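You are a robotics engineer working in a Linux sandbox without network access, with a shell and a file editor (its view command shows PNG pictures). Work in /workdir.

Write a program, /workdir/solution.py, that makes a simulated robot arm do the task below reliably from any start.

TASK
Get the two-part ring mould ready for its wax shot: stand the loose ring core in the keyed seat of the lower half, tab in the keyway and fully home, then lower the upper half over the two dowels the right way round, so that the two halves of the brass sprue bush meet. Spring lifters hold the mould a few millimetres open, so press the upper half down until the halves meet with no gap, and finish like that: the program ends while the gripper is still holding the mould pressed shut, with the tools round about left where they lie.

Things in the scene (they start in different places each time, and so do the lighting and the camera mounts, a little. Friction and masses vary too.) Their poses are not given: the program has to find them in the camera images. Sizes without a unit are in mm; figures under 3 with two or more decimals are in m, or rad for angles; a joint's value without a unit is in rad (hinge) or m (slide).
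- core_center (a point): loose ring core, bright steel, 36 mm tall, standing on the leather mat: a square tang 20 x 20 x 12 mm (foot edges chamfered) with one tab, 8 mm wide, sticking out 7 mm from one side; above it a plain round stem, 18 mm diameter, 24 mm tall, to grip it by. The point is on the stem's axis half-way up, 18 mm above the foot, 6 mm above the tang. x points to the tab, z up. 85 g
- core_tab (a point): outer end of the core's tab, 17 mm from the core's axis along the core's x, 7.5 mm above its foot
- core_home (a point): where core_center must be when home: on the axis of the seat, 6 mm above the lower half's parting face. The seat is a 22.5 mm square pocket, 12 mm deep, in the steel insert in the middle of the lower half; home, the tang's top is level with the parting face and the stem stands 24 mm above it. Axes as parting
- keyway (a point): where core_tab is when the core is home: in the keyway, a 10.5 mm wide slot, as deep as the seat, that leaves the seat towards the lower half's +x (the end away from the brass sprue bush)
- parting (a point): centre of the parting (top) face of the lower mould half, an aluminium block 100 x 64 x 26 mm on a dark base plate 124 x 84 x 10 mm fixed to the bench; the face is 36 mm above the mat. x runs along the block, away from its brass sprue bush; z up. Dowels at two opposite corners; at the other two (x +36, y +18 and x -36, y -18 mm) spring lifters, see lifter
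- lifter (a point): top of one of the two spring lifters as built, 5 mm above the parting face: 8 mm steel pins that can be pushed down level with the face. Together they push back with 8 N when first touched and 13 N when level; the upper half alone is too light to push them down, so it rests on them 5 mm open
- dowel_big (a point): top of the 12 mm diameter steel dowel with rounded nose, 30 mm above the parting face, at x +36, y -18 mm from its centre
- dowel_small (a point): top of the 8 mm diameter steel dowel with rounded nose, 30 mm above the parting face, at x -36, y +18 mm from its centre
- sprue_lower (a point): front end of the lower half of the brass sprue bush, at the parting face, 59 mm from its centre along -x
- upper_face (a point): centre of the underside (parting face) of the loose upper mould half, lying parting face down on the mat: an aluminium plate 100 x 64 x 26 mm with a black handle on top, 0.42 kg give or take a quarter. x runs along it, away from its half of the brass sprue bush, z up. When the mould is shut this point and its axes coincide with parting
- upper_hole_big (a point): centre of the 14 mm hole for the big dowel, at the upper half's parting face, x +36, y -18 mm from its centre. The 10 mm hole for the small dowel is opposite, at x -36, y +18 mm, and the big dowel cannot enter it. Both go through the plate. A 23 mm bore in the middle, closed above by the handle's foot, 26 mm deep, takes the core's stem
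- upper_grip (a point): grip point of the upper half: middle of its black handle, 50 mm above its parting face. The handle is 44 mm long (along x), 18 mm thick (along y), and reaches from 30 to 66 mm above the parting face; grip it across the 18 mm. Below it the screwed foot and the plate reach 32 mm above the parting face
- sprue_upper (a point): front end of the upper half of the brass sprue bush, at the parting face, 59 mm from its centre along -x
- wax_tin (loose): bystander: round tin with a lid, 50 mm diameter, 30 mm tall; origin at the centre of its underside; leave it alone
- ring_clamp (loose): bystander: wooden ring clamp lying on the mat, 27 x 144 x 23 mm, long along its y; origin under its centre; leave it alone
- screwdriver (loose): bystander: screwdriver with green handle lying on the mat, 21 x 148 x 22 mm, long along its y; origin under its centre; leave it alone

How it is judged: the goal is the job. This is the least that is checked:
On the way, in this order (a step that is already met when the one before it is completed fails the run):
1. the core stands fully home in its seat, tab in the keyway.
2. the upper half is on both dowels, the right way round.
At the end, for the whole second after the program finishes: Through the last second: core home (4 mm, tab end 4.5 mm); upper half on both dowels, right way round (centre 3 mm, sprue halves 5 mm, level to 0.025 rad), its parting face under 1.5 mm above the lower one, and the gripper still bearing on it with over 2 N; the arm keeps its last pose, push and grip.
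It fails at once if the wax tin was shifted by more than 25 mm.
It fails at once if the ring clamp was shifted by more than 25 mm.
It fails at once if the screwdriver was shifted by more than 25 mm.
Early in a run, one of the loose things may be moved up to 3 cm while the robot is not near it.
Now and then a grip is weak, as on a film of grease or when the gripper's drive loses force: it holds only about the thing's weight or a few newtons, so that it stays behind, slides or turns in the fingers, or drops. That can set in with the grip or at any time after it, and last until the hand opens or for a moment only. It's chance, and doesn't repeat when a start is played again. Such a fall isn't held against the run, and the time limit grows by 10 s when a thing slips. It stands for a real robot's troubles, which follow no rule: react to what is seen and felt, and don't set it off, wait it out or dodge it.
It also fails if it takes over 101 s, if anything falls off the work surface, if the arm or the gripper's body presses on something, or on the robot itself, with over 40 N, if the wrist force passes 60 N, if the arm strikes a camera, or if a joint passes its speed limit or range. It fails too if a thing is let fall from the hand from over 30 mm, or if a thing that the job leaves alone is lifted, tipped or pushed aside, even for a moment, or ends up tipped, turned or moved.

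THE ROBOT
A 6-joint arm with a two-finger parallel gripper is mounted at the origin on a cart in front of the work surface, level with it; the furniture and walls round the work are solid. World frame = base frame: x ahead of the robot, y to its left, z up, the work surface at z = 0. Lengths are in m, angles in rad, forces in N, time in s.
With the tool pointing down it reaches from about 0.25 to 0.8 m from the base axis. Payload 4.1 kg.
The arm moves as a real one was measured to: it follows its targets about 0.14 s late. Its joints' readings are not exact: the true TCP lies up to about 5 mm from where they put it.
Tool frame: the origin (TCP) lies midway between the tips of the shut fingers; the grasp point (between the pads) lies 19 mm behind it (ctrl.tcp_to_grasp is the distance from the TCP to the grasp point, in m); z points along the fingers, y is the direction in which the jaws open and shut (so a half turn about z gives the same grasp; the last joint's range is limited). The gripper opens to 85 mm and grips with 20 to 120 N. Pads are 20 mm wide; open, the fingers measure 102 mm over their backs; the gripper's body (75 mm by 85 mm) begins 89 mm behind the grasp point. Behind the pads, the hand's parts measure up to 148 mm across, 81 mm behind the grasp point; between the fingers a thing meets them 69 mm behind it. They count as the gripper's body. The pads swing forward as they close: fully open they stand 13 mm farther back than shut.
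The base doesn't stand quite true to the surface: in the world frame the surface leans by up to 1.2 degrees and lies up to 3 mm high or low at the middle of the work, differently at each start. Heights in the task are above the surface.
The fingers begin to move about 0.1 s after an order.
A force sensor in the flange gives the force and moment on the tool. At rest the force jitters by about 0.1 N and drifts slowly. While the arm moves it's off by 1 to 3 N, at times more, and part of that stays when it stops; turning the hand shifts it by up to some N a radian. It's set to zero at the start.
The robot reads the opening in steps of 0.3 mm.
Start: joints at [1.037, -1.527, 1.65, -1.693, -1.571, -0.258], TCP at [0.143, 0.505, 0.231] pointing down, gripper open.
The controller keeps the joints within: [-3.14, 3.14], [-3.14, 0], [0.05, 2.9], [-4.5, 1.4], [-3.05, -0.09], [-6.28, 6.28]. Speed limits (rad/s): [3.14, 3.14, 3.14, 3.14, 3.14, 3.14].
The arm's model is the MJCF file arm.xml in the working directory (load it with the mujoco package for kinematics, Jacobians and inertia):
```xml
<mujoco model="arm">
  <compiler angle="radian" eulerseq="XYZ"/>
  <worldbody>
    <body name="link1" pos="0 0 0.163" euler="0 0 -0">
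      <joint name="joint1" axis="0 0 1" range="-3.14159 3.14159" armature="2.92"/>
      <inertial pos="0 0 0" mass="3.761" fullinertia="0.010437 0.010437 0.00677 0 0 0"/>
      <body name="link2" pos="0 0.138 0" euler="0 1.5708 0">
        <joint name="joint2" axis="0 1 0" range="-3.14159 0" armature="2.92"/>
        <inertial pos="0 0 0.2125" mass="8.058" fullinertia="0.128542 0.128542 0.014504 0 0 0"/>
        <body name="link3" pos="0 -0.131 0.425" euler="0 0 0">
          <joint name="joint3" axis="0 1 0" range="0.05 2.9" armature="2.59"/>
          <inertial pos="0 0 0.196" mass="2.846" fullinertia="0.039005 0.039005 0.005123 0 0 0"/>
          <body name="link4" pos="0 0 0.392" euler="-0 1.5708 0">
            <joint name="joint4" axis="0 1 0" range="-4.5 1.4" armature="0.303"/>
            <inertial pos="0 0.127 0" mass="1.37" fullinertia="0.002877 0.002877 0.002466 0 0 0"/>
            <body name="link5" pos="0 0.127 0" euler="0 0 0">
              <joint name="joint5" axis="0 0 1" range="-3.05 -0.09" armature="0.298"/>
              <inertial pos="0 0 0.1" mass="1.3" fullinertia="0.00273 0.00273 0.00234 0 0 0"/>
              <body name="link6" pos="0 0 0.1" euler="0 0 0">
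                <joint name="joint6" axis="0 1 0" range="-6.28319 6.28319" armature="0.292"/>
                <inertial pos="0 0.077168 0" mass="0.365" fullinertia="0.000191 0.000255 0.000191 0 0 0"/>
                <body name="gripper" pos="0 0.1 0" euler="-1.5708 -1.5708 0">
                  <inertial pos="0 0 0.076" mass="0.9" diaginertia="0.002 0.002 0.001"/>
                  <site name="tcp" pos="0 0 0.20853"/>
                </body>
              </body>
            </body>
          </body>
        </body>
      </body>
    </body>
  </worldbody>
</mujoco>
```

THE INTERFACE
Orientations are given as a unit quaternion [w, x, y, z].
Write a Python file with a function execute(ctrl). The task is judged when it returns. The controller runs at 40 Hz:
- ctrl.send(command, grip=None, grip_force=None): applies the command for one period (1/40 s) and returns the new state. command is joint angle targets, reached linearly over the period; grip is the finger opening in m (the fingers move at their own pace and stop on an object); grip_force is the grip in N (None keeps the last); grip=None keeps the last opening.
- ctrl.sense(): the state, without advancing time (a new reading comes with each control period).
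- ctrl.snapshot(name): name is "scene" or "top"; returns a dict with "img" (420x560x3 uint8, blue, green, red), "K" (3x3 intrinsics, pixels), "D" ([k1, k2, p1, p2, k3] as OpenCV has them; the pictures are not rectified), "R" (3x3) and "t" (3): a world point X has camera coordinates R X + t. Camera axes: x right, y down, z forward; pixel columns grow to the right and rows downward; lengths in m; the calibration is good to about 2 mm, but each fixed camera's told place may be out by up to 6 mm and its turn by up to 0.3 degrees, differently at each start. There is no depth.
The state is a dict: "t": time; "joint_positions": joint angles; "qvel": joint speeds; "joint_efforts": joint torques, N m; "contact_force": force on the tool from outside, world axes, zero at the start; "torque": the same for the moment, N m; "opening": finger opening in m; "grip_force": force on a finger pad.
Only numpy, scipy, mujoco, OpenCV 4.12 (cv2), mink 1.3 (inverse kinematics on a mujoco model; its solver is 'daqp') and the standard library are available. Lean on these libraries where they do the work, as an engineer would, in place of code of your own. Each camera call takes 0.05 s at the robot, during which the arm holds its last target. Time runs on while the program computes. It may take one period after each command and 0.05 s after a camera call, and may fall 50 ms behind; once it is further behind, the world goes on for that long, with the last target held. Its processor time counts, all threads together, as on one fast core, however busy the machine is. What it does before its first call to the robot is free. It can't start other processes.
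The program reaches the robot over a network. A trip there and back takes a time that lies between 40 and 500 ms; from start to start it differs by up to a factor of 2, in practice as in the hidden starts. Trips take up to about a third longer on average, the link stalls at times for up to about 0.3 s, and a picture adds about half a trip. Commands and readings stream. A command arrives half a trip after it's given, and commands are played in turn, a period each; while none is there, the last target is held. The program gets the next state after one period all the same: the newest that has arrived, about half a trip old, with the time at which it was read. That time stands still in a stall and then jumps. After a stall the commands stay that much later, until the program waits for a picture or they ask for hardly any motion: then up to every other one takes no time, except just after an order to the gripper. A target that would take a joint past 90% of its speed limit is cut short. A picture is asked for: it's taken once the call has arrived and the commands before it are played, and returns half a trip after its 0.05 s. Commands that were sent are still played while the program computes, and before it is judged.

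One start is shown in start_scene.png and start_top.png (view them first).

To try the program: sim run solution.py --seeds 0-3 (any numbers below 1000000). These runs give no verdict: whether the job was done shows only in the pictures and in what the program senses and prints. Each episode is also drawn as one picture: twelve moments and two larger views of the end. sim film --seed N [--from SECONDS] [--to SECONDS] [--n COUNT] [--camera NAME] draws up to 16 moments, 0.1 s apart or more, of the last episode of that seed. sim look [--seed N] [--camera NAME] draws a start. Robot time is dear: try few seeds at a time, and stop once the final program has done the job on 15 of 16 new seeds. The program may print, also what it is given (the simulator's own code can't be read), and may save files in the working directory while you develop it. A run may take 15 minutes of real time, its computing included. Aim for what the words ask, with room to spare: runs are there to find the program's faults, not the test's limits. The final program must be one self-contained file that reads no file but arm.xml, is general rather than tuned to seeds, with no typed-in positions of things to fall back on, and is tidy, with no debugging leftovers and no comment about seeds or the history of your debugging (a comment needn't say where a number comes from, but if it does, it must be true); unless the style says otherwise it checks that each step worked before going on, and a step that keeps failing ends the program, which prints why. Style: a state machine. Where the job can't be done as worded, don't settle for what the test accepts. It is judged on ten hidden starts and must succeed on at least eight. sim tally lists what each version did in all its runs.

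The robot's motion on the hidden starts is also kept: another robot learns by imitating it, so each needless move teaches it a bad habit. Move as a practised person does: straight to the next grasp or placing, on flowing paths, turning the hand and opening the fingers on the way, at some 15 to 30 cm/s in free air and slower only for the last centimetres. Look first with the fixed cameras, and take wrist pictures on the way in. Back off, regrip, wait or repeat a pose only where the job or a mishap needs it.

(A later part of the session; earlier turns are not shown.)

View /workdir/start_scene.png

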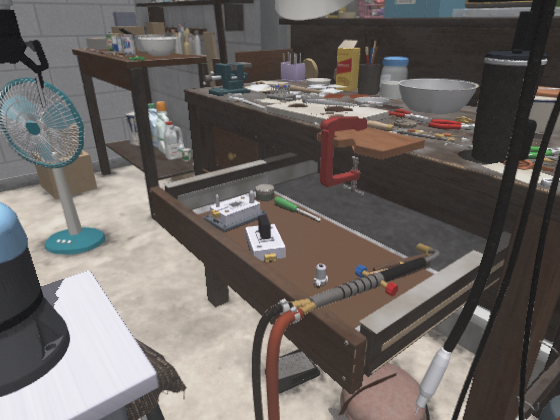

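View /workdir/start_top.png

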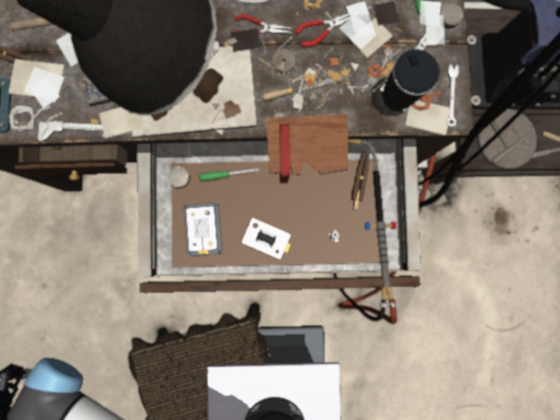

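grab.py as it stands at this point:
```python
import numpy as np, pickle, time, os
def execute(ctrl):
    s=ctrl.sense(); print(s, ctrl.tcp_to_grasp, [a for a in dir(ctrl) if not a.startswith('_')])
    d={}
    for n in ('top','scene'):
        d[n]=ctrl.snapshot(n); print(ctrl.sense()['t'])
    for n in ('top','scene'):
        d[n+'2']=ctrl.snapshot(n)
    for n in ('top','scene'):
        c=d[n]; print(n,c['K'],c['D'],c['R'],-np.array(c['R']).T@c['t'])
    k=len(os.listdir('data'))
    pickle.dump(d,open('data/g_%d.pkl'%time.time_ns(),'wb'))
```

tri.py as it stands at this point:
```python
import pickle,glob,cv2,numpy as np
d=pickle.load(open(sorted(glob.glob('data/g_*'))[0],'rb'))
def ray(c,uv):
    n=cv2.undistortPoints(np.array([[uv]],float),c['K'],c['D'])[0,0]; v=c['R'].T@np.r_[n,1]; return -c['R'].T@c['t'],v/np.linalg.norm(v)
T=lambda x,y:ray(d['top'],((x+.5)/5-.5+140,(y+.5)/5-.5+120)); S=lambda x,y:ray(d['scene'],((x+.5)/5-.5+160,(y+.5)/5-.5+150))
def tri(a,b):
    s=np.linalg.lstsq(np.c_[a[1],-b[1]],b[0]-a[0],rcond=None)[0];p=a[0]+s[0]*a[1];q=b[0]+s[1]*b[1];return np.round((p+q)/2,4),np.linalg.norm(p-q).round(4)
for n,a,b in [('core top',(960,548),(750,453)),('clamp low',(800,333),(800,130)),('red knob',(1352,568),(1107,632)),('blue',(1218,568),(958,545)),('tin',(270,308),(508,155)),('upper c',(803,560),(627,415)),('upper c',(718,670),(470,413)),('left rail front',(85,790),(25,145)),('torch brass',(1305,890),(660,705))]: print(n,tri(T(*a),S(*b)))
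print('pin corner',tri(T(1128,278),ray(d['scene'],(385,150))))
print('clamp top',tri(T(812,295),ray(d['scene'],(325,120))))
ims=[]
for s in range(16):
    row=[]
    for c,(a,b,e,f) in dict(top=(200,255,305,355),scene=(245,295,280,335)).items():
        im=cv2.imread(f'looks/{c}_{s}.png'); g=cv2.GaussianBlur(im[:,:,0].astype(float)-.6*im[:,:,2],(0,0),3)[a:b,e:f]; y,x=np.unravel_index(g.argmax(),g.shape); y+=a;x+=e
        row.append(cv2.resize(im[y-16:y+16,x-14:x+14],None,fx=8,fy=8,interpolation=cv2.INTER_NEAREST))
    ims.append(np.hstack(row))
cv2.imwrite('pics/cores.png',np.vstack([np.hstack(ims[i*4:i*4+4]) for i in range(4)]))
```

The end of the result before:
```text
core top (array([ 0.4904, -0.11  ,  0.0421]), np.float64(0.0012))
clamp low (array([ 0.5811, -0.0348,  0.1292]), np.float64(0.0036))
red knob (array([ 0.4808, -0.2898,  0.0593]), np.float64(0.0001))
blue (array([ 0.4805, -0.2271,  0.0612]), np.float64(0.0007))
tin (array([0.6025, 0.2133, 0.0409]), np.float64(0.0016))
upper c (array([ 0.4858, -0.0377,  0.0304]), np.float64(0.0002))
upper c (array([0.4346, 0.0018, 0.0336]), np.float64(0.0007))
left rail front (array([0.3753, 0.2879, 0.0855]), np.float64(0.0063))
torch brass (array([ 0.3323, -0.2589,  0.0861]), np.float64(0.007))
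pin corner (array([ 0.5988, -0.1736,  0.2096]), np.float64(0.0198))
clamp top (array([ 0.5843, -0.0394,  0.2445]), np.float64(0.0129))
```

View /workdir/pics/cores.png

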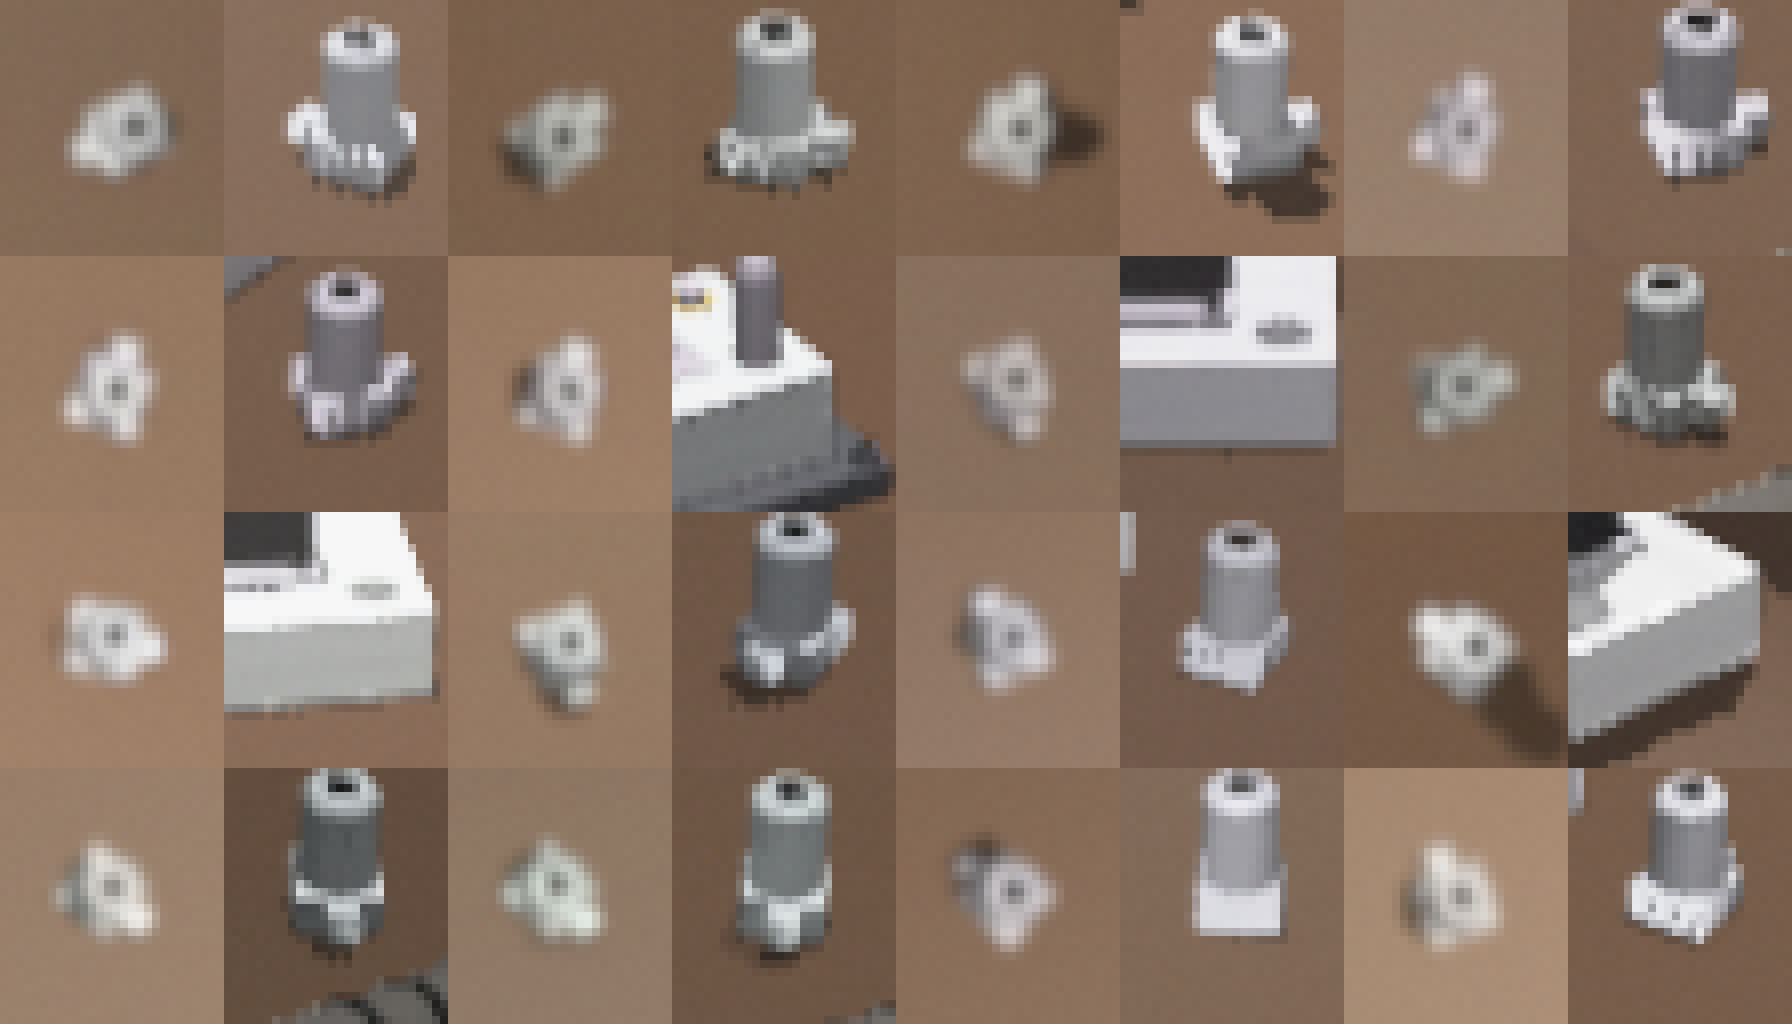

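```bash
cd /workdir; cat > grab.py <<'E'
import pickle, time
def execute(ctrl):
    d={n:ctrl.snapshot(n) for n in ('top','scene')}
    f='data/g_%d.pkl'%time.time_ns(); print(f)
    pickle.dump(d,open(f,'wb'))
E
sim run grab.py --seeds 2-13 | grep -v peaks > o.txt; cat o.txt | paste - - -; python - <<'E'
import re,os,glob,pickle,cv2,numpy as np
t=open('o.txt').read()
for s,f in zip(re.findall(r'seed (\d+)',t),re.findall(r'data/\S+',t)): os.rename(f,f'data/s{s}.pkl')
for s,f in enumerate(sorted(glob.glob('data/g_*'))): os.rename(f,f'data/s{s}.pkl')
for s in range(4):
    d=pickle.load(open(f'data/s{s}.pkl','rb')); print([np.std(d[c]['img'].astype(float)-cv2.imread(f'looks/{c}_{s}.png')) for c in ('top','scene')])
r=[]
for s in (1,3,8):
    d=pickle.load(open(f'data/s{s}.pkl','rb'))
    r.append(np.hstack([cv2.resize(d['top']['img'][190:270,170:300],None,fx=7,fy=7,interpolation=cv2.INTER_CUBIC),cv2.resize(d['scene']['img'][183:263,185:315],None,fx=7,fy=7,interpolation=cv2.INTER_CUBIC)]))
cv2.imwrite('pics/a.png',np.vstack(r))
E
```

View /workdir/pics/a.png

```text
seed 2: ran (2.13 s)	  printed:	    data/g_1799214530987754721.pkl
seed 3: ran (2.07 s)	  printed:	    data/g_1799214531097496504.pkl
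seed 4: ran (1.79 s)	  printed:	    data/g_1799214531246630857.pkl
seed 5: ran (1.84 s)	  printed:	    data/g_1799214530787952133.pkl
seed 6: ran (1.91 s)	  printed:	    data/g_1799214537858561959.pkl
seed 7: ran (1.82 s)	  printed:	    data/g_1799214537240473358.pkl
seed 8: ran (2.0 s)	  printed:	    data/g_1799214539669556718.pkl
seed 9: ran (2.08 s)	  printed:	    data/g_1799214539359000295.pkl
seed 10: ran (2.1 s)	  printed:	    data/g_1799214544658372982.pkl
seed 11: ran (2.15 s)	  printed:	    data/g_1799214545959501651.pkl
seed 12: ran (1.95 s)	  printed:	    data/g_1799214545606511385.pkl
seed 13: ran (2.17 s)	  printed:	    data/g_1799214548448238349.pkl
12 run		
[np.float64(1.2205081711627723), np.float64(1.2136158926107643)]
[np.float64(1.262111173908322), np.float64(1.342133714735139)]
[np.float64(1.2688320434729823), np.float64(1.289379271334761)]
[np.float64(1.2713008440861777), np.float64(1.389519579808466)]
```

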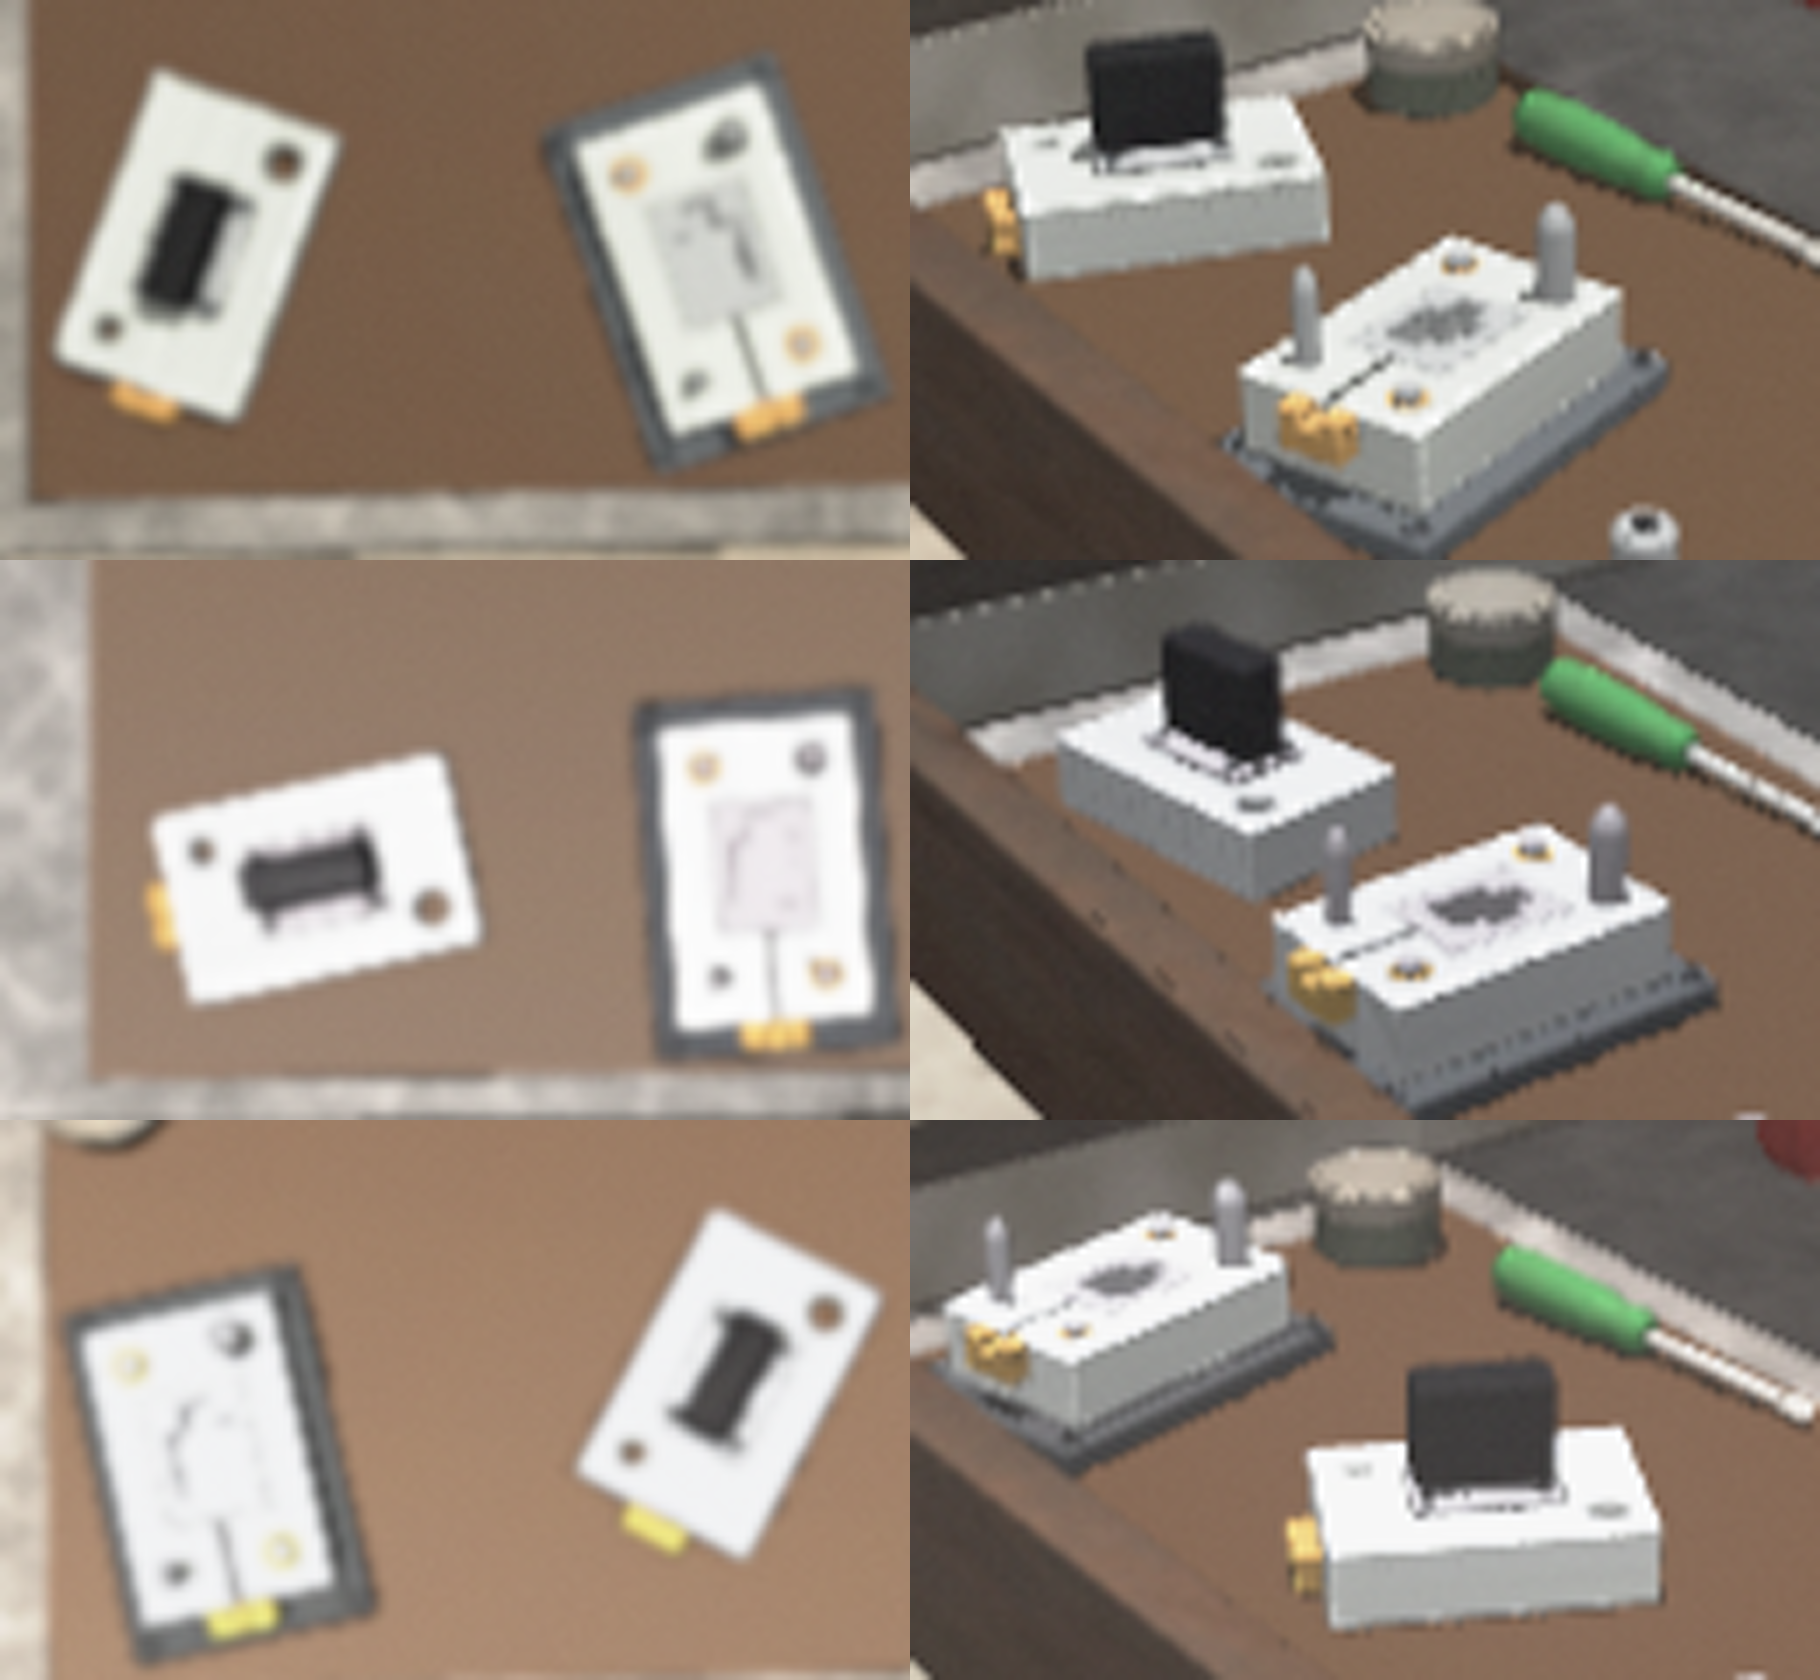

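```bash
cd /workdir; mkdir -p src; cat > src/a_vision.py <<'E'
"""Seat the ring core in the lower mould half, lower the upper half on the dowels, press it shut.

Solid models of the parts and of the fingers are fitted to the two fixed cameras' pictures.
A Kalman filter joins these fits with what the hand feels, and so learns the errors of the
cameras, of the arm and of the work surface along with the parts' poses. A state machine
(class Job, at the end) does the work and checks each step.
"""
from collections import deque, namedtuple

import cv2
import mujoco
import numpy as np
from scipy.interpolate import CubicSpline
from scipy.ndimage import gaussian_filter1d
from scipy.spatial.transform import Rotation

cv2.setNumThreads(1)

MM = 1e-3
DT = 1 / 40
UP = np.array([0.0, 0.0, 1.0])


# ---------------------------------------------------------------- poses (4 x 4 matrices)

def turn(rotvec):
    return cv2.Rodrigues(np.array(rotvec, float))[0]


def rotvec_of(matrix):
    return Rotation.from_matrix(matrix).as_rotvec()


def pose(position=(0, 0, 0), rotation=np.eye(3)):
    result = np.eye(4)
    result[:3, :3], result[:3, 3] = rotation, position
    return result


def nudged(base, shift=(0, 0, 0), rotvec=(0, 0, 0)):
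    """The pose shifted, and turned about its own origin, in world axes."""
    return pose(base[:3, 3] + shift, turn(rotvec) @ base[:3, :3])


def difference(a, b):
    """The shift and turn, in world axes, that take pose b to pose a."""
    return np.concatenate([a[:3, 3] - b[:3, 3], rotvec_of(a[:3, :3] @ b[:3, :3].T)])


def yaw_of(frame):
    return np.arctan2(frame[1, 0], frame[0, 0])


def wrap(angle):
    return (angle + np.pi) % (2 * np.pi) - np.pi


def unit(vector):
    return vector / np.linalg.norm(vector)


# ---------------------------------------------------------------- solid models (sizes in mm)

def rectangle(x0, x1, y0, y1, z):
    return np.array([[x0, y0, z], [x1, y0, z], [x1, y1, z], [x0, y1, z]], float)


def circle(x, y, radius, z):
    angle = np.arange(12) * np.pi / 6
    radius = radius * np.sqrt(np.pi / 3)        # a 12-gon with the circle's area
    return np.c_[x + radius * np.cos(angle), y + radius * np.sin(angle), np.full(12, z)]


class Shape:
    """Convex solids, painted layer by layer and from far to near. Faces that share a
    label share a colour; the colours themselves are taken from each picture."""

    def __init__(self):
        self.points = np.zeros((0, 3))
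        self.solids = []
        self.labels = {}

    def _add(self, layer, points, faces):
        first = len(self.points)
        points = points * MM
        self.points = np.vstack([self.points, points])
        normals = np.array([np.cross(points[f[1]] - points[f[0]], points[f[2]] - points[f[1]])
                            for f, _ in faces])
        offsets = np.array([n @ points[f[0]] for n, (f, _) in zip(normals, faces)])
        faces = [(first + np.array(f), self.labels.setdefault(name, len(self.labels) + 1))
                 for f, name in faces]
        self.solids.append((layer, points.mean(0), normals, offsets, faces))

    def loft(self, layer, name, bottom, top):
        n = len(bottom)
        faces = [([i, (i + 1) % n, (i + 1) % n + n, i + n], (name, i * min(n, 6) // n))
                 for i in range(n)]
        self._add(layer, np.vstack([bottom, top]), faces + [(range(n, 2 * n), (name, "top"))])

    def box(self, layer, name, x0, x1, y0, y1, z0, z1):
        self.loft(layer, name, rectangle(x0, x1, y0, y1, z0), rectangle(x0, x1, y0, y1, z1))

    def mark(self, layer, name, outline):
        self._add(layer, outline, [(range(len(outline)), name)])

    def paint(self, canvas, corners, eye):
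        """Paint the labels of the faces seen from eye; corners are in 1/16 canvas pixels."""
        for _, _, normals, offsets, faces in sorted(
                self.solids, key=lambda s: (s[0], -(s[1] - eye) @ (s[1] - eye))):
            for i in np.flatnonzero(normals @ eye > offsets):
                cv2.fillConvexPoly(canvas, corners[faces[i][0]], faces[i][1], cv2.LINE_8, 4)


def core_shape():
    """Origin under the foot."""
    shape = Shape()
    shape.loft(0, "chamfer", rectangle(-7, 7, -7, 7, 0), rectangle(-10, 10, -10, 10, 3))
    shape.box(1, "tang", -10, 10, -10, 10, 3, 12)
    shape.box(1, "tang", 10, 17, -4, 4, 3, 12)
    shape.loft(2, "stem", circle(0, 0, 9, 12), circle(0, 0, 9, 36))
    shape.mark(3, "centre hole", circle(0, 0, 3, 36))
    return shape


def lower_shape():
    """Origin in the middle of the parting face."""
    shape = Shape()
    shape.box(0, "base", -62, 62, -42, 42, -36, -26)
    shape.box(1, "block", -50, 50, -32, 32, -26, 0)
    shape.box(1, "brass", -59, -50, -11, 11, -12, 0)
    shape.mark(2, "insert", rectangle(-21, 23, -17, 17, 0))
    shape.mark(2, "runner", rectangle(-50, -21, -1, 1, 0))
    shape.mark(3, "seat", rectangle(-11.25, 11.25, -11.25, 11.25, 0))
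    shape.mark(3, "seat", rectangle(11.25, 19, -5.25, 5.25, 0))
    for x, y, radius in ((36, -18, 6), (-36, 18, 4)):
        shape.mark(2, "lifter bush", circle(x, -y, 6, 0))
        shape.loft(4, "lifter", circle(x, -y, 4, 0), circle(x, -y, 4, 5))
        shape.loft(4, "dowel", circle(x, y, radius, 0), circle(x, y, radius, 24))
        shape.loft(5, "nose", circle(x, y, radius, 24), circle(x, y, 0.4 * radius, 30))
    return shape


def upper_shape():
    """Origin in the middle of the parting face."""
    shape = Shape()
    shape.box(1, "block", -50, 50, -32, 32, 0, 26)
    shape.box(1, "brass", -59, -50, -11, 11, 0, 12)
    shape.mark(2, "big hole", circle(36, -18, 7, 26))
    shape.mark(2, "small hole", circle(-36, 18, 5, 26))
    shape.box(3, "foot", -24, 24, -15, 15, 26, 30)
    shape.box(4, "handle", -22, 22, -9, 9, 30, 66)
    return shape


SHAPES = {"core": core_shape(), "lower": lower_shape(), "upper": upper_shape()}
ORIGIN_HEIGHT = {"core": 0.0, "lower": 36 * MM, "upper": 0.0}       # above the mat


# ---------------------------------------------------------------- pictures

Fit = namedtuple("Fit", "pose axes covariance misfit colours")
BLUR = {"top": 0.85, "scene": 0.45}       # px
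SUBPIXELS = 4


class Picture:
    """One snapshot. Its poses are in the world as this camera's told calibration has it."""

    def __init__(self, camera, shot):
        self.camera = camera
        self.image = shot["img"].astype(np.float32)
        self.K, self.D, self.R, self.t = (np.array(shot[k], float) for k in "KDRt")
        self.eye = -self.R.T @ self.t

    def project(self, points, frame=np.eye(4)):
        local = (points @ frame[:3, :3].T + frame[:3, 3]) @ self.R.T + self.t
        return cv2.projectPoints(local, np.zeros(3), np.zeros(3), self.K, self.D)[0][:, 0]

    def window(self, shape, frame, margin):
        pixels = self.project(shape.points, frame)
        size = np.array(self.image.shape[1::-1])
        low = np.clip(pixels.min(0) - margin, 0, size - 8).astype(int)
        high = np.clip(pixels.max(0) + margin + 1, low + 8, size).astype(int)
        return np.s_[low[1]:high[1], low[0]:high[0]]

    def labels(self, shape, frame, window):
        """The shape's face labels over the window, at SUBPIXELS samples a pixel."""
        rows, cols = window
        canvas = np.zeros(((rows.stop - rows.start) * SUBPIXELS,
                           (cols.stop - cols.start) * SUBPIXELS), np.uint8)
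        pixels = self.project(shape.points, frame) - (cols.start, rows.start)
        corners = np.rint(((pixels + 0.5) * SUBPIXELS - 0.5) * 16).astype(np.int32)
        shape.paint(canvas, corners, frame[:3, :3].T @ (self.eye - frame[:3, 3]))
        return canvas

    def develop(self, labels, palette):
        """What the camera would show of these labels in these colours."""
        fine = np.take(palette.astype(np.float32), labels, axis=0)
        coarse = cv2.resize(fine, None, fx=1 / SUBPIXELS, fy=1 / SUBPIXELS,
                            interpolation=cv2.INTER_AREA)
        return cv2.GaussianBlur(coarse, (5, 5), BLUR[self.camera])

    def coverage(self, labels, count):
        """Each label's share of each pixel."""
        h, w = np.array(labels.shape) // SUBPIXELS
        cell = (np.arange(h * SUBPIXELS)[:, None] // SUBPIXELS * w
                + np.arange(w * SUBPIXELS) // SUBPIXELS)
        share = np.bincount((cell * count + labels).ravel(), minlength=h * w * count)
        share = share.reshape(h, w, count).astype(np.float32) / SUBPIXELS ** 2
        return cv2.GaussianBlur(share, (5, 5), BLUR[self.camera])

    def fit(self, shape, start, turns="z", hidden_by=(), rounds=6):
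        """Shift the shape across the line of sight, and turn it about the named world axes,
        until its rendering matches the picture (robust Gauss-Newton). hidden_by lists the
        (shape, pose) of things in front of it. misfit is the share of its contrast with
        the background that stays unexplained."""
        ray = unit(start[:3, 3] - self.eye)
        across = unit(np.cross(self.R[1], ray))
        axes = np.array([np.r_[across, 0, 0, 0], np.r_[np.cross(ray, across), 0, 0, 0]]
                        + [np.eye(6)[3 + "xyz".index(a)] for a in turns])
        pixel = np.linalg.norm(start[:3, 3] - self.eye) / self.K[0, 0]
        radius = np.abs(shape.points[:, :2]).max()
        steps = 0.5 * pixel * np.array([1, 1] + [1 / radius] * len(turns))

        window = self.window(shape, start, 7)
        seen = self.image[window]
        clear = np.ones(seen.shape[:2], np.float32)
        for other, frame in hidden_by:
            covered = self.develop(self.labels(other, frame, window), np.arange(256) > 0) > 0.05
            clear *= 1 - cv2.dilate(covered.astype(np.uint8), np.ones((3, 3)))

        count = len(shape.labels) + 1
        frame, weight = start, clear.ravel()
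        for _ in range(rounds):
            share = self.coverage(self.labels(shape, frame, window), count)
            outside = cv2.erode((share[..., 0] > 0.9).astype(np.uint8), np.ones((3, 3)))
            backdrop = fill_inward(seen, outside * clear)
            inside = (1 - outside).ravel() * clear.ravel()
            faces = share[..., 1:].reshape(-1, count - 1)
            wanted = (seen - share[..., :1] * backdrop).reshape(-1, 3)
            weighted = faces.T * weight
            usual = weighted.sum(0) @ wanted / (weighted.sum(0) @ faces.sum(1) + 1e-6)
            colours = np.linalg.solve(weighted @ faces + 0.05 * np.eye(count - 1),
                                      weighted @ wanted + 0.05 * usual).clip(0, 255)
            error = wanted - faces @ colours
            size = np.sum((error @ COLOUR_METRIC) ** 2, 1)
            weight = inside / (1 + size / OUTLIER ** 2)

            palette = np.vstack([[0, 0, 0, 1], np.c_[colours, np.zeros(count - 1)]])
            slopes = []
            for move in axes * steps[:, None] / 2:
                ahead, behind = (self.labels(shape, nudged(frame, m[:3], m[3:]), window)
                                 for m in (move, -move))
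                change = self.develop(ahead, palette) - self.develop(behind, palette)
                change = (change[..., :3] + change[..., 3:] * backdrop).reshape(-1, 3)
                slopes.append((change @ COLOUR_METRIC).ravel())
            slopes = np.array(slopes)
            weighted = slopes * np.repeat(weight, 3)
            normal = weighted @ slopes.T + np.eye(len(axes))
            update = np.linalg.solve(normal, weighted @ (error @ COLOUR_METRIC).ravel())
            move = (1.3 * update.clip(-3, 3) * steps) @ axes
            frame = nudged(frame, move[:3], move[3:])
            if np.abs(update).max() < 0.06:
                break

        contrast = np.sum(((seen - backdrop).reshape(-1, 3) @ COLOUR_METRIC) ** 2, 1)
        misfit = (inside @ np.sqrt(size) + 1) / (inside @ np.sqrt(contrast) + 1)
        # Neighbouring pixels' errors go together, so the formal covariance is widened.
        spread = 4 * (weight @ size + 1) / (weight.sum() + 1e-3) * np.linalg.inv(normal)
        covariance = (spread + 0.2 ** 2 * np.eye(len(axes))) * np.outer(steps, steps)
        return Fit(frame, axes, covariance, misfit, dict(zip(shape.labels, colours)))


# Brightness counts less than hue, because shadows change it.
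COLOUR_METRIC = (np.eye(3) - 0.75 / 3).astype(np.float32)
OUTLIER = 12.0


def fill_inward(image, known):
    """Carry the colours of the known pixels on into the others."""
    known = known.astype(np.float32)
    stack = np.dstack([image * known[..., None], known])
    spread = cv2.GaussianBlur(stack, (11, 11), 1.1) + 1e-6 * stack.mean((0, 1)) + 1e-12
    return np.where(known[..., None] > 0, image, spread[..., :3] / spread[..., 3:])


# ---------------------------------------------------------------- finding the parts

DRAWER = np.array([[0.36, -0.27, 0.0], [0.64, 0.29, 0.0]])      # corners of the searched area
ROUGH_COLOURS = {"mat": (80, 105, 135), "base": (90, 90, 90), "handle": (45, 45, 45),
                 "brass": (100, 200, 245), "big hole": (80, 90, 105), "small hole": (80, 90, 105),
                 "dowel": (130, 130, 130), "nose": (150, 150, 150)}


def looks(image):
    """Brightness and brownness, both on scales that the lighting hardly changes."""
    log = np.log(image + 10)
    return cv2.merge([log[..., 1], 2.5 * (log[..., 2] - log[..., 0])])


def search(picture, shape, middle, yaws, window, taken=()):
    """Slide rough renderings of the shape over the window, at each yaw about pose middle.
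    Returns (score, pose) for each yaw, best first. taken lists poses of mould halves that
    the shape can't be on top of."""
    palette = [ROUGH_COLOURS["mat"]]
    for label in shape.labels:
        name, side = label if isinstance(label, tuple) else (label, "top")
        palette.append(ROUGH_COLOURS.get(name, (225,) * 3 if side == "top" else (150,) * 3))
    seen = looks(picture.image[window])
    corner = np.array([window[1].start, window[0].start])
    found = []
    for yaw in yaws:
        frame = middle @ pose(rotation=turn(yaw * UP))
        own = picture.window(shape, frame, 3)
        template = looks(picture.develop(picture.labels(shape, frame, own), np.array(palette)))
        origin = picture.project(np.zeros((1, 3)), frame)[0] - (own[1].start, own[0].start)
        scores = cv2.matchTemplate(seen, template, cv2.TM_CCOEFF_NORMED)
        for other in taken:
            outline = picture.project(rectangle(-58, 58, -40, 40, 0) * MM, other)
            cv2.fillConvexPoly(scores, np.rint(outline - corner - origin).astype(np.int32), -1)
        _, score, _, place = cv2.minMaxLoc(scores)
        flat = cv2.undistortPoints((corner + place + origin)[None, None], picture.K, picture.D)
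        ray = picture.R.T @ np.r_[flat[0, 0], 1]
        position = picture.eye + ray * (frame[2, 3] - picture.eye[2]) / ray[2]
        found.append((score, pose(position, frame[:3, :3])))
    return sorted(found, key=lambda item: -item[0])
E
cat > t1.py <<'E'
import sys,pickle,time
exec(open('src/a_vision.py').read())
np.set_printoptions(precision=2,suppress=True,linewidth=200)
for s in range(14):
    d=pickle.load(open(f'data/s{s}.pkl','rb')); top,sc=Picture('top',d['top']),Picture('scene',d['scene'])
    px=top.project(DRAWER).astype(int); lo,hi=px.min(0)-10,px.max(0)+10; win=np.s_[lo[1]:hi[1],lo[0]:hi[0]]
    taken=[]
    for n in ('lower','upper','core'):
        t0=time.process_time()
        r=search(top,SHAPES[n],pose(DRAWER.mean(0)+UP*ORIGIN_HEIGHT[n]),np.arange(24)*np.pi/12,win,taken)
        t1=time.process_time()
        alt=[a for a,p in r if abs(wrap(yaw_of(p)-yaw_of(r[0][1])))>1][0]
        f=top.fit(SHAPES[n],r[0][1],rounds=12); taken.append(f.pose)
        t2=time.process_time()
        r2=search(sc,SHAPES[n],f.pose,[0],sc.window(SHAPES[n],f.pose,14))
        st=r2[0][1].copy(); ray=unit(st[:3,3]-sc.eye); st[:3,3]=sc.eye+ray*np.linalg.norm(f.pose[:3,3]-sc.eye)
        g=sc.fit(SHAPES[n],st,rounds=12)
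        print(s,n,'%.2f alt %.2f'%(r[0][0],alt),f.pose[:3,3]*1e3,'yaw %.1f -> %.1f  sc %.1f'%tuple(np.degrees([yaw_of(r[0][1]),yaw_of(f.pose),wrap(yaw_of(g.pose)-yaw_of(f.pose))])),'mis %.2f %.2f ncc %.2f'%(f.misfit,g.misfit,r2[0][0]),g.axes[:2]@difference(g.pose,f.pose)*1e3,np.sqrt(np.diag(f.covariance))*[1e3,1e3,57],np.sqrt(np.diag(g.covariance))*[1e3,1e3,57],'%.2f %.2f'%(t1-t0,t2-t1))
E
export OMP_NUM_THREADS=1 OPENBLAS_NUM_THREADS=1; python t1.py
```

```text
0 lower 0.91 alt 0.84 [485.38 160.02  36.31] yaw -15.0 -> -19.5  sc 0.3 mis 0.10 0.21 ncc 0.61 [-2.84 -8.81] [0.24 0.25 0.24] [0.26 0.25 0.3 ] 0.07 0.05
0 upper 0.91 alt 0.89 [491.7   21.8   -0.07] yaw 45.0 -> 51.9  sc 0.4 mis 0.11 0.16 ncc 0.79 [-2.23 -7.16] [0.25 0.25 0.27] [0.23 0.24 0.24] 0.06 0.02
0 core 0.96 alt 0.94 [ 491.27 -110.09    0.06] yaw 120.0 -> 116.3  sc -1.6 mis 0.16 0.22 ncc 0.95 [-1.26 -3.78] [0.31 0.3  1.49] [0.24 0.23 1.32] 0.06 0.01
1 lower 0.95 alt 0.88 [464.23  11.89  35.98] yaw 15.0 -> 17.9  sc -0.4 mis 0.10 0.16 ncc 0.78 [ 9.24 -1.3 ] [0.24 0.24 0.23] [0.21 0.21 0.21] 0.07 0.02
1 upper 0.91 alt 0.89 [472.09 186.28  -0.42] yaw -15.0 -> -21.2  sc -1.0 mis 0.09 0.13 ncc 0.76 [ 8.87 -2.07] [0.25 0.25 0.25] [0.25 0.25 0.27] 0.06 0.02
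1 core 0.95 alt 0.91 [ 447.6  -106.44   -0.15] yaw -45.0 -> -54.1  sc 0.2 mis 0.15 0.22 ncc 0.94 [ 9.58 -0.6 ] [0.29 0.29 1.33] [0.22 0.22 1.31] 0.06 0.01
2 lower 0.88 alt 0.82 [470.9  161.71  36.12] yaw -15.0 -> -16.3  sc 0.9 mis 0.15 0.21 ncc 0.62 [-8.27 -2.6 ] [0.25 0.25 0.25] [0.26 0.25 0.31] 0.06 0.02
2 upper 0.93 alt 0.89 [484.28  16.42   0.04] yaw -105.0 -> -102.3  sc -0.8 mis 0.12 0.16 ncc 0.79 [-8.14 -0.11] [0.26 0.25 0.27] [0.23 0.23 0.26] 0.06 0.01
2 core 0.94 alt 0.90 [ 481.22 -122.65   -0.04] yaw -15.0 -> -22.7  sc 4.5 mis 0.16 0.19 ncc 0.91 [-7.16  2.5 ] [0.3  0.31 1.56] [0.22 0.22 1.03] 0.06 0.00
3 lower 0.90 alt 0.78 [458.07  -0.03  35.92] yaw 0.0 -> 3.4  sc 1.5 mis 0.10 0.19 ncc 0.69 [-4.05 -0.3 ] [0.24 0.24 0.23] [0.22 0.21 0.22] 0.07 0.02
3 upper 0.95 alt 0.92 [458.17 152.74  -0.35] yaw -75.0 -> -77.8  sc -0.2 mis 0.08 0.19 ncc 0.67 [-3.89 -0.35] [0.25 0.25 0.25] [0.26 0.25 0.3 ] 0.06 0.01
3 core 0.96 alt 0.92 [ 454.64 -138.79   -0.02] yaw -30.0 -> -23.4  sc 4.1 mis 0.16 0.27 ncc 0.92 [-5.22  0.15] [0.29 0.31 1.36] [0.22 0.22 1.21] 0.06 0.01
4 lower 0.96 alt 0.88 [488.49 167.49  36.17] yaw -15.0 -> -17.2  sc 0.0 mis 0.06 0.16 ncc 0.64 [-0.02 -5.86] [0.24 0.24 0.22] [0.25 0.24 0.26] 0.07 0.03
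4 upper 0.99 alt 0.96 [474.44   5.45   0.03] yaw -75.0 -> -74.8  sc -0.1 mis 0.08 0.11 ncc 0.81 [ 1.62 -6.29] [0.25 0.24 0.25] [0.22 0.22 0.23] 0.07 0.01
4 core 0.96 alt 0.92 [ 466.1  -103.4     0.03] yaw -30.0 -> -21.8  sc 2.7 mis 0.14 0.23 ncc 0.90 [ 2.24 -6.14] [0.28 0.29 1.27] [0.22 0.22 1.32] 0.09 0.02
5 lower 0.85 alt 0.82 [456.36   3.21  35.95] yaw -15.0 -> -8.9  sc 0.3 mis 0.08 0.20 ncc 0.74 [ 1.17 -2.2 ] [0.24 0.24 0.23] [0.21 0.21 0.22] 0.07 0.02
5 upper 0.92 alt 0.92 [487.41 173.92  -0.23] yaw 75.0 -> 75.7  sc -0.6 mis 0.10 0.17 ncc 0.65 [-0.41 -4.22] [0.26 0.25 0.26] [0.25 0.25 0.27] 0.06 0.01
5 core 0.93 alt 0.89 [ 488.84 -118.69   -0.07] yaw -15.0 -> -21.3  sc 5.7 mis 0.18 0.25 ncc 0.93 [ 1.95 -0.1 ] [0.3  0.32 1.66] [0.22 0.22 1.15] 0.06 0.02
6 lower 0.87 alt 0.79 [477.42 158.87  36.23] yaw 0.0 -> -5.0  sc -0.6 mis 0.08 0.18 ncc 0.62 [ -2.47 -10.15] [0.24 0.24 0.23] [0.25 0.24 0.25] 0.07 0.02
6 upper 0.93 alt 0.91 [495.74   9.86   0.04] yaw -45.0 -> -38.9  sc -0.7 mis 0.09 0.11 ncc 0.81 [-2.7  -9.26] [0.25 0.25 0.26] [0.22 0.22 0.23] 0.06 0.01
6 core 0.95 alt 0.92 [ 456.59 -155.58   -0.13] yaw -150.0 -> -156.7  sc -0.6 mis 0.15 0.25 ncc 0.94 [-3.44 -8.98] [0.29 0.3  1.54] [0.22 0.21 1.05] 0.06 0.01
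7 lower 0.93 alt 0.86 [469.    20.34  35.96] yaw -15.0 -> -10.8  sc -0.3 mis 0.07 0.19 ncc 0.73 [-3.44 -1.63] [0.23 0.24 0.22] [0.22 0.22 0.23] 0.07 0.02
7 upper 0.91 alt 0.85 [481.89 177.91  -0.14] yaw 75.0 -> 73.8  sc -0.9 mis 0.10 0.18 ncc 0.65 [-3.12 -4.45] [0.25 0.25 0.25] [0.26 0.26 0.28] 0.06 0.01
7 core 0.96 alt 0.93 [ 471.43 -138.9    -0.07] yaw -75.0 -> -78.2  sc 0.9 mis 0.15 0.25 ncc 0.91 [-4.17  1.82] [0.3  0.29 1.45] [0.23 0.21 1.22] 0.06 0.00
8 lower 0.86 alt 0.80 [467.98 178.35  36.26] yaw 15.0 -> 11.4  sc 0.2 mis 0.08 0.17 ncc 0.66 [ 2.63 -3.53] [0.24 0.24 0.23] [0.26 0.25 0.27] 0.06 0.03
8 upper 0.98 alt 0.97 [489.59   1.72  -0.04] yaw -30.0 -> -29.5  sc -0.1 mis 0.08 0.10 ncc 0.91 [ 1.82 -4.78] [0.25 0.25 0.25] [0.22 0.22 0.24] 0.06 0.01
8 core 0.96 alt 0.94 [ 468.5  -144.17   -0.02] yaw -105.0 -> -100.6  sc 0.2 mis 0.11 0.24 ncc 0.95 [ 1.78 -5.36] [0.27 0.27 1.19] [0.23 0.22 1.24] 0.06 0.00
9 lower 0.94 alt 0.86 [491.2   24.69  36.06] yaw 15.0 -> 10.9  sc -0.3 mis 0.08 0.16 ncc 0.70 [-8.6  -2.03] [0.24 0.24 0.23] [0.22 0.21 0.21] 0.06 0.01
9 upper 0.88 alt 0.87 [497.42 161.56  -0.25] yaw 90.0 -> 95.8  sc -0.2 mis 0.12 0.22 ncc 0.61 [-9.44 -2.21] [0.26 0.25 0.27] [0.26 0.25 0.3 ] 0.06 0.01
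9 core 0.93 alt 0.90 [ 475.17 -125.85   -0.23] yaw -165.0 -> -157.1  sc -1.2 mis 0.20 0.25 ncc 0.93 [-7.98 -1.14] [0.32 0.34 1.92] [0.23 0.22 1.19] 0.06 0.01
10 lower 0.96 alt 0.88 [494.4  159.5   36.18] yaw -15.0 -> -14.3  sc -0.9 mis 0.06 0.15 ncc 0.66 [ 1.3  -9.94] [0.24 0.24 0.23] [0.25 0.24 0.26] 0.06 0.03
10 upper 0.95 alt 0.92 [476.4   -2.62   0.05] yaw 75.0 -> 78.0  sc -0.3 mis 0.10 0.12 ncc 0.81 [ 0.97 -8.59] [0.26 0.25 0.27] [0.22 0.22 0.22] 0.06 0.01
10 core 0.94 alt 0.89 [ 488.65 -107.24   -0.18] yaw 30.0 -> 22.3  sc 3.9 mis 0.20 0.17 ncc 0.93 [ 1.54 -7.26] [0.33 0.35 1.97] [0.22 0.22 1.13] 0.05 0.01
11 lower 0.84 alt 0.79 [452.56 164.56  36.19] yaw -15.0 -> -18.6  sc 0.3 mis 0.12 0.19 ncc 0.53 [1.85 2.7 ] [0.24 0.24 0.24] [0.25 0.24 0.27] 0.07 0.04
11 upper 0.87 alt 0.82 [453.08  21.75   0.05] yaw -90.0 -> -84.6  sc -0.0 mis 0.17 0.19 ncc 0.74 [2.2  1.21] [0.26 0.25 0.28] [0.23 0.22 0.26] 0.06 0.02
11 core 0.94 alt 0.92 [ 467.31 -135.16   -0.07] yaw 60.0 -> 51.8  sc 2.3 mis 0.12 0.21 ncc 0.87 [1.92 0.12] [0.28 0.28 1.33] [0.23 0.23 1.48] 0.06 0.01
12 lower 0.96 alt 0.89 [469.23   2.57  36.  ] yaw -15.0 -> -13.1  sc 1.3 mis 0.07 0.14 ncc 0.86 [2.16 1.04] [0.24 0.24 0.23] [0.21 0.21 0.21] 0.07 0.01
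12 upper 0.87 alt 0.83 [466.15 182.32  -0.28] yaw 90.0 -> 91.4  sc 0.7 mis 0.11 0.16 ncc 0.61 [1.45 2.6 ] [0.26 0.25 0.26] [0.26 0.25 0.29] 0.06 0.02
12 core 0.95 alt 0.92 [ 484.15 -150.55   -0.14] yaw -120.0 -> -126.5  sc 0.7 mis 0.13 0.23 ncc 0.93 [ 3.3  -0.22] [0.28 0.28 1.22] [0.22 0.21 1.03] 0.06 0.01
13 lower 0.85 alt 0.80 [462.49  25.33  36.01] yaw -15.0 -> -9.6  sc -0.5 mis 0.08 0.17 ncc 0.75 [-4.27 -2.4 ] [0.24 0.24 0.23] [0.22 0.21 0.22] 0.06 0.01
13 upper 0.86 alt 0.83 [494.83 178.93  -0.24] yaw -120.0 -> -113.9  sc -0.3 mis 0.12 0.16 ncc 0.69 [-4.79 -2.71] [0.25 0.25 0.27] [0.26 0.26 0.27] 0.06 0.02
13 core 0.96 alt 0.92 [ 493.66 -138.02   -0.08] yaw -135.0 -> -131.7  sc -2.0 mis 0.16 0.22 ncc 0.93 [-4.12 -0.73] [0.3  0.31 1.39] [0.22 0.22 1.06] 0.06 0.01
```

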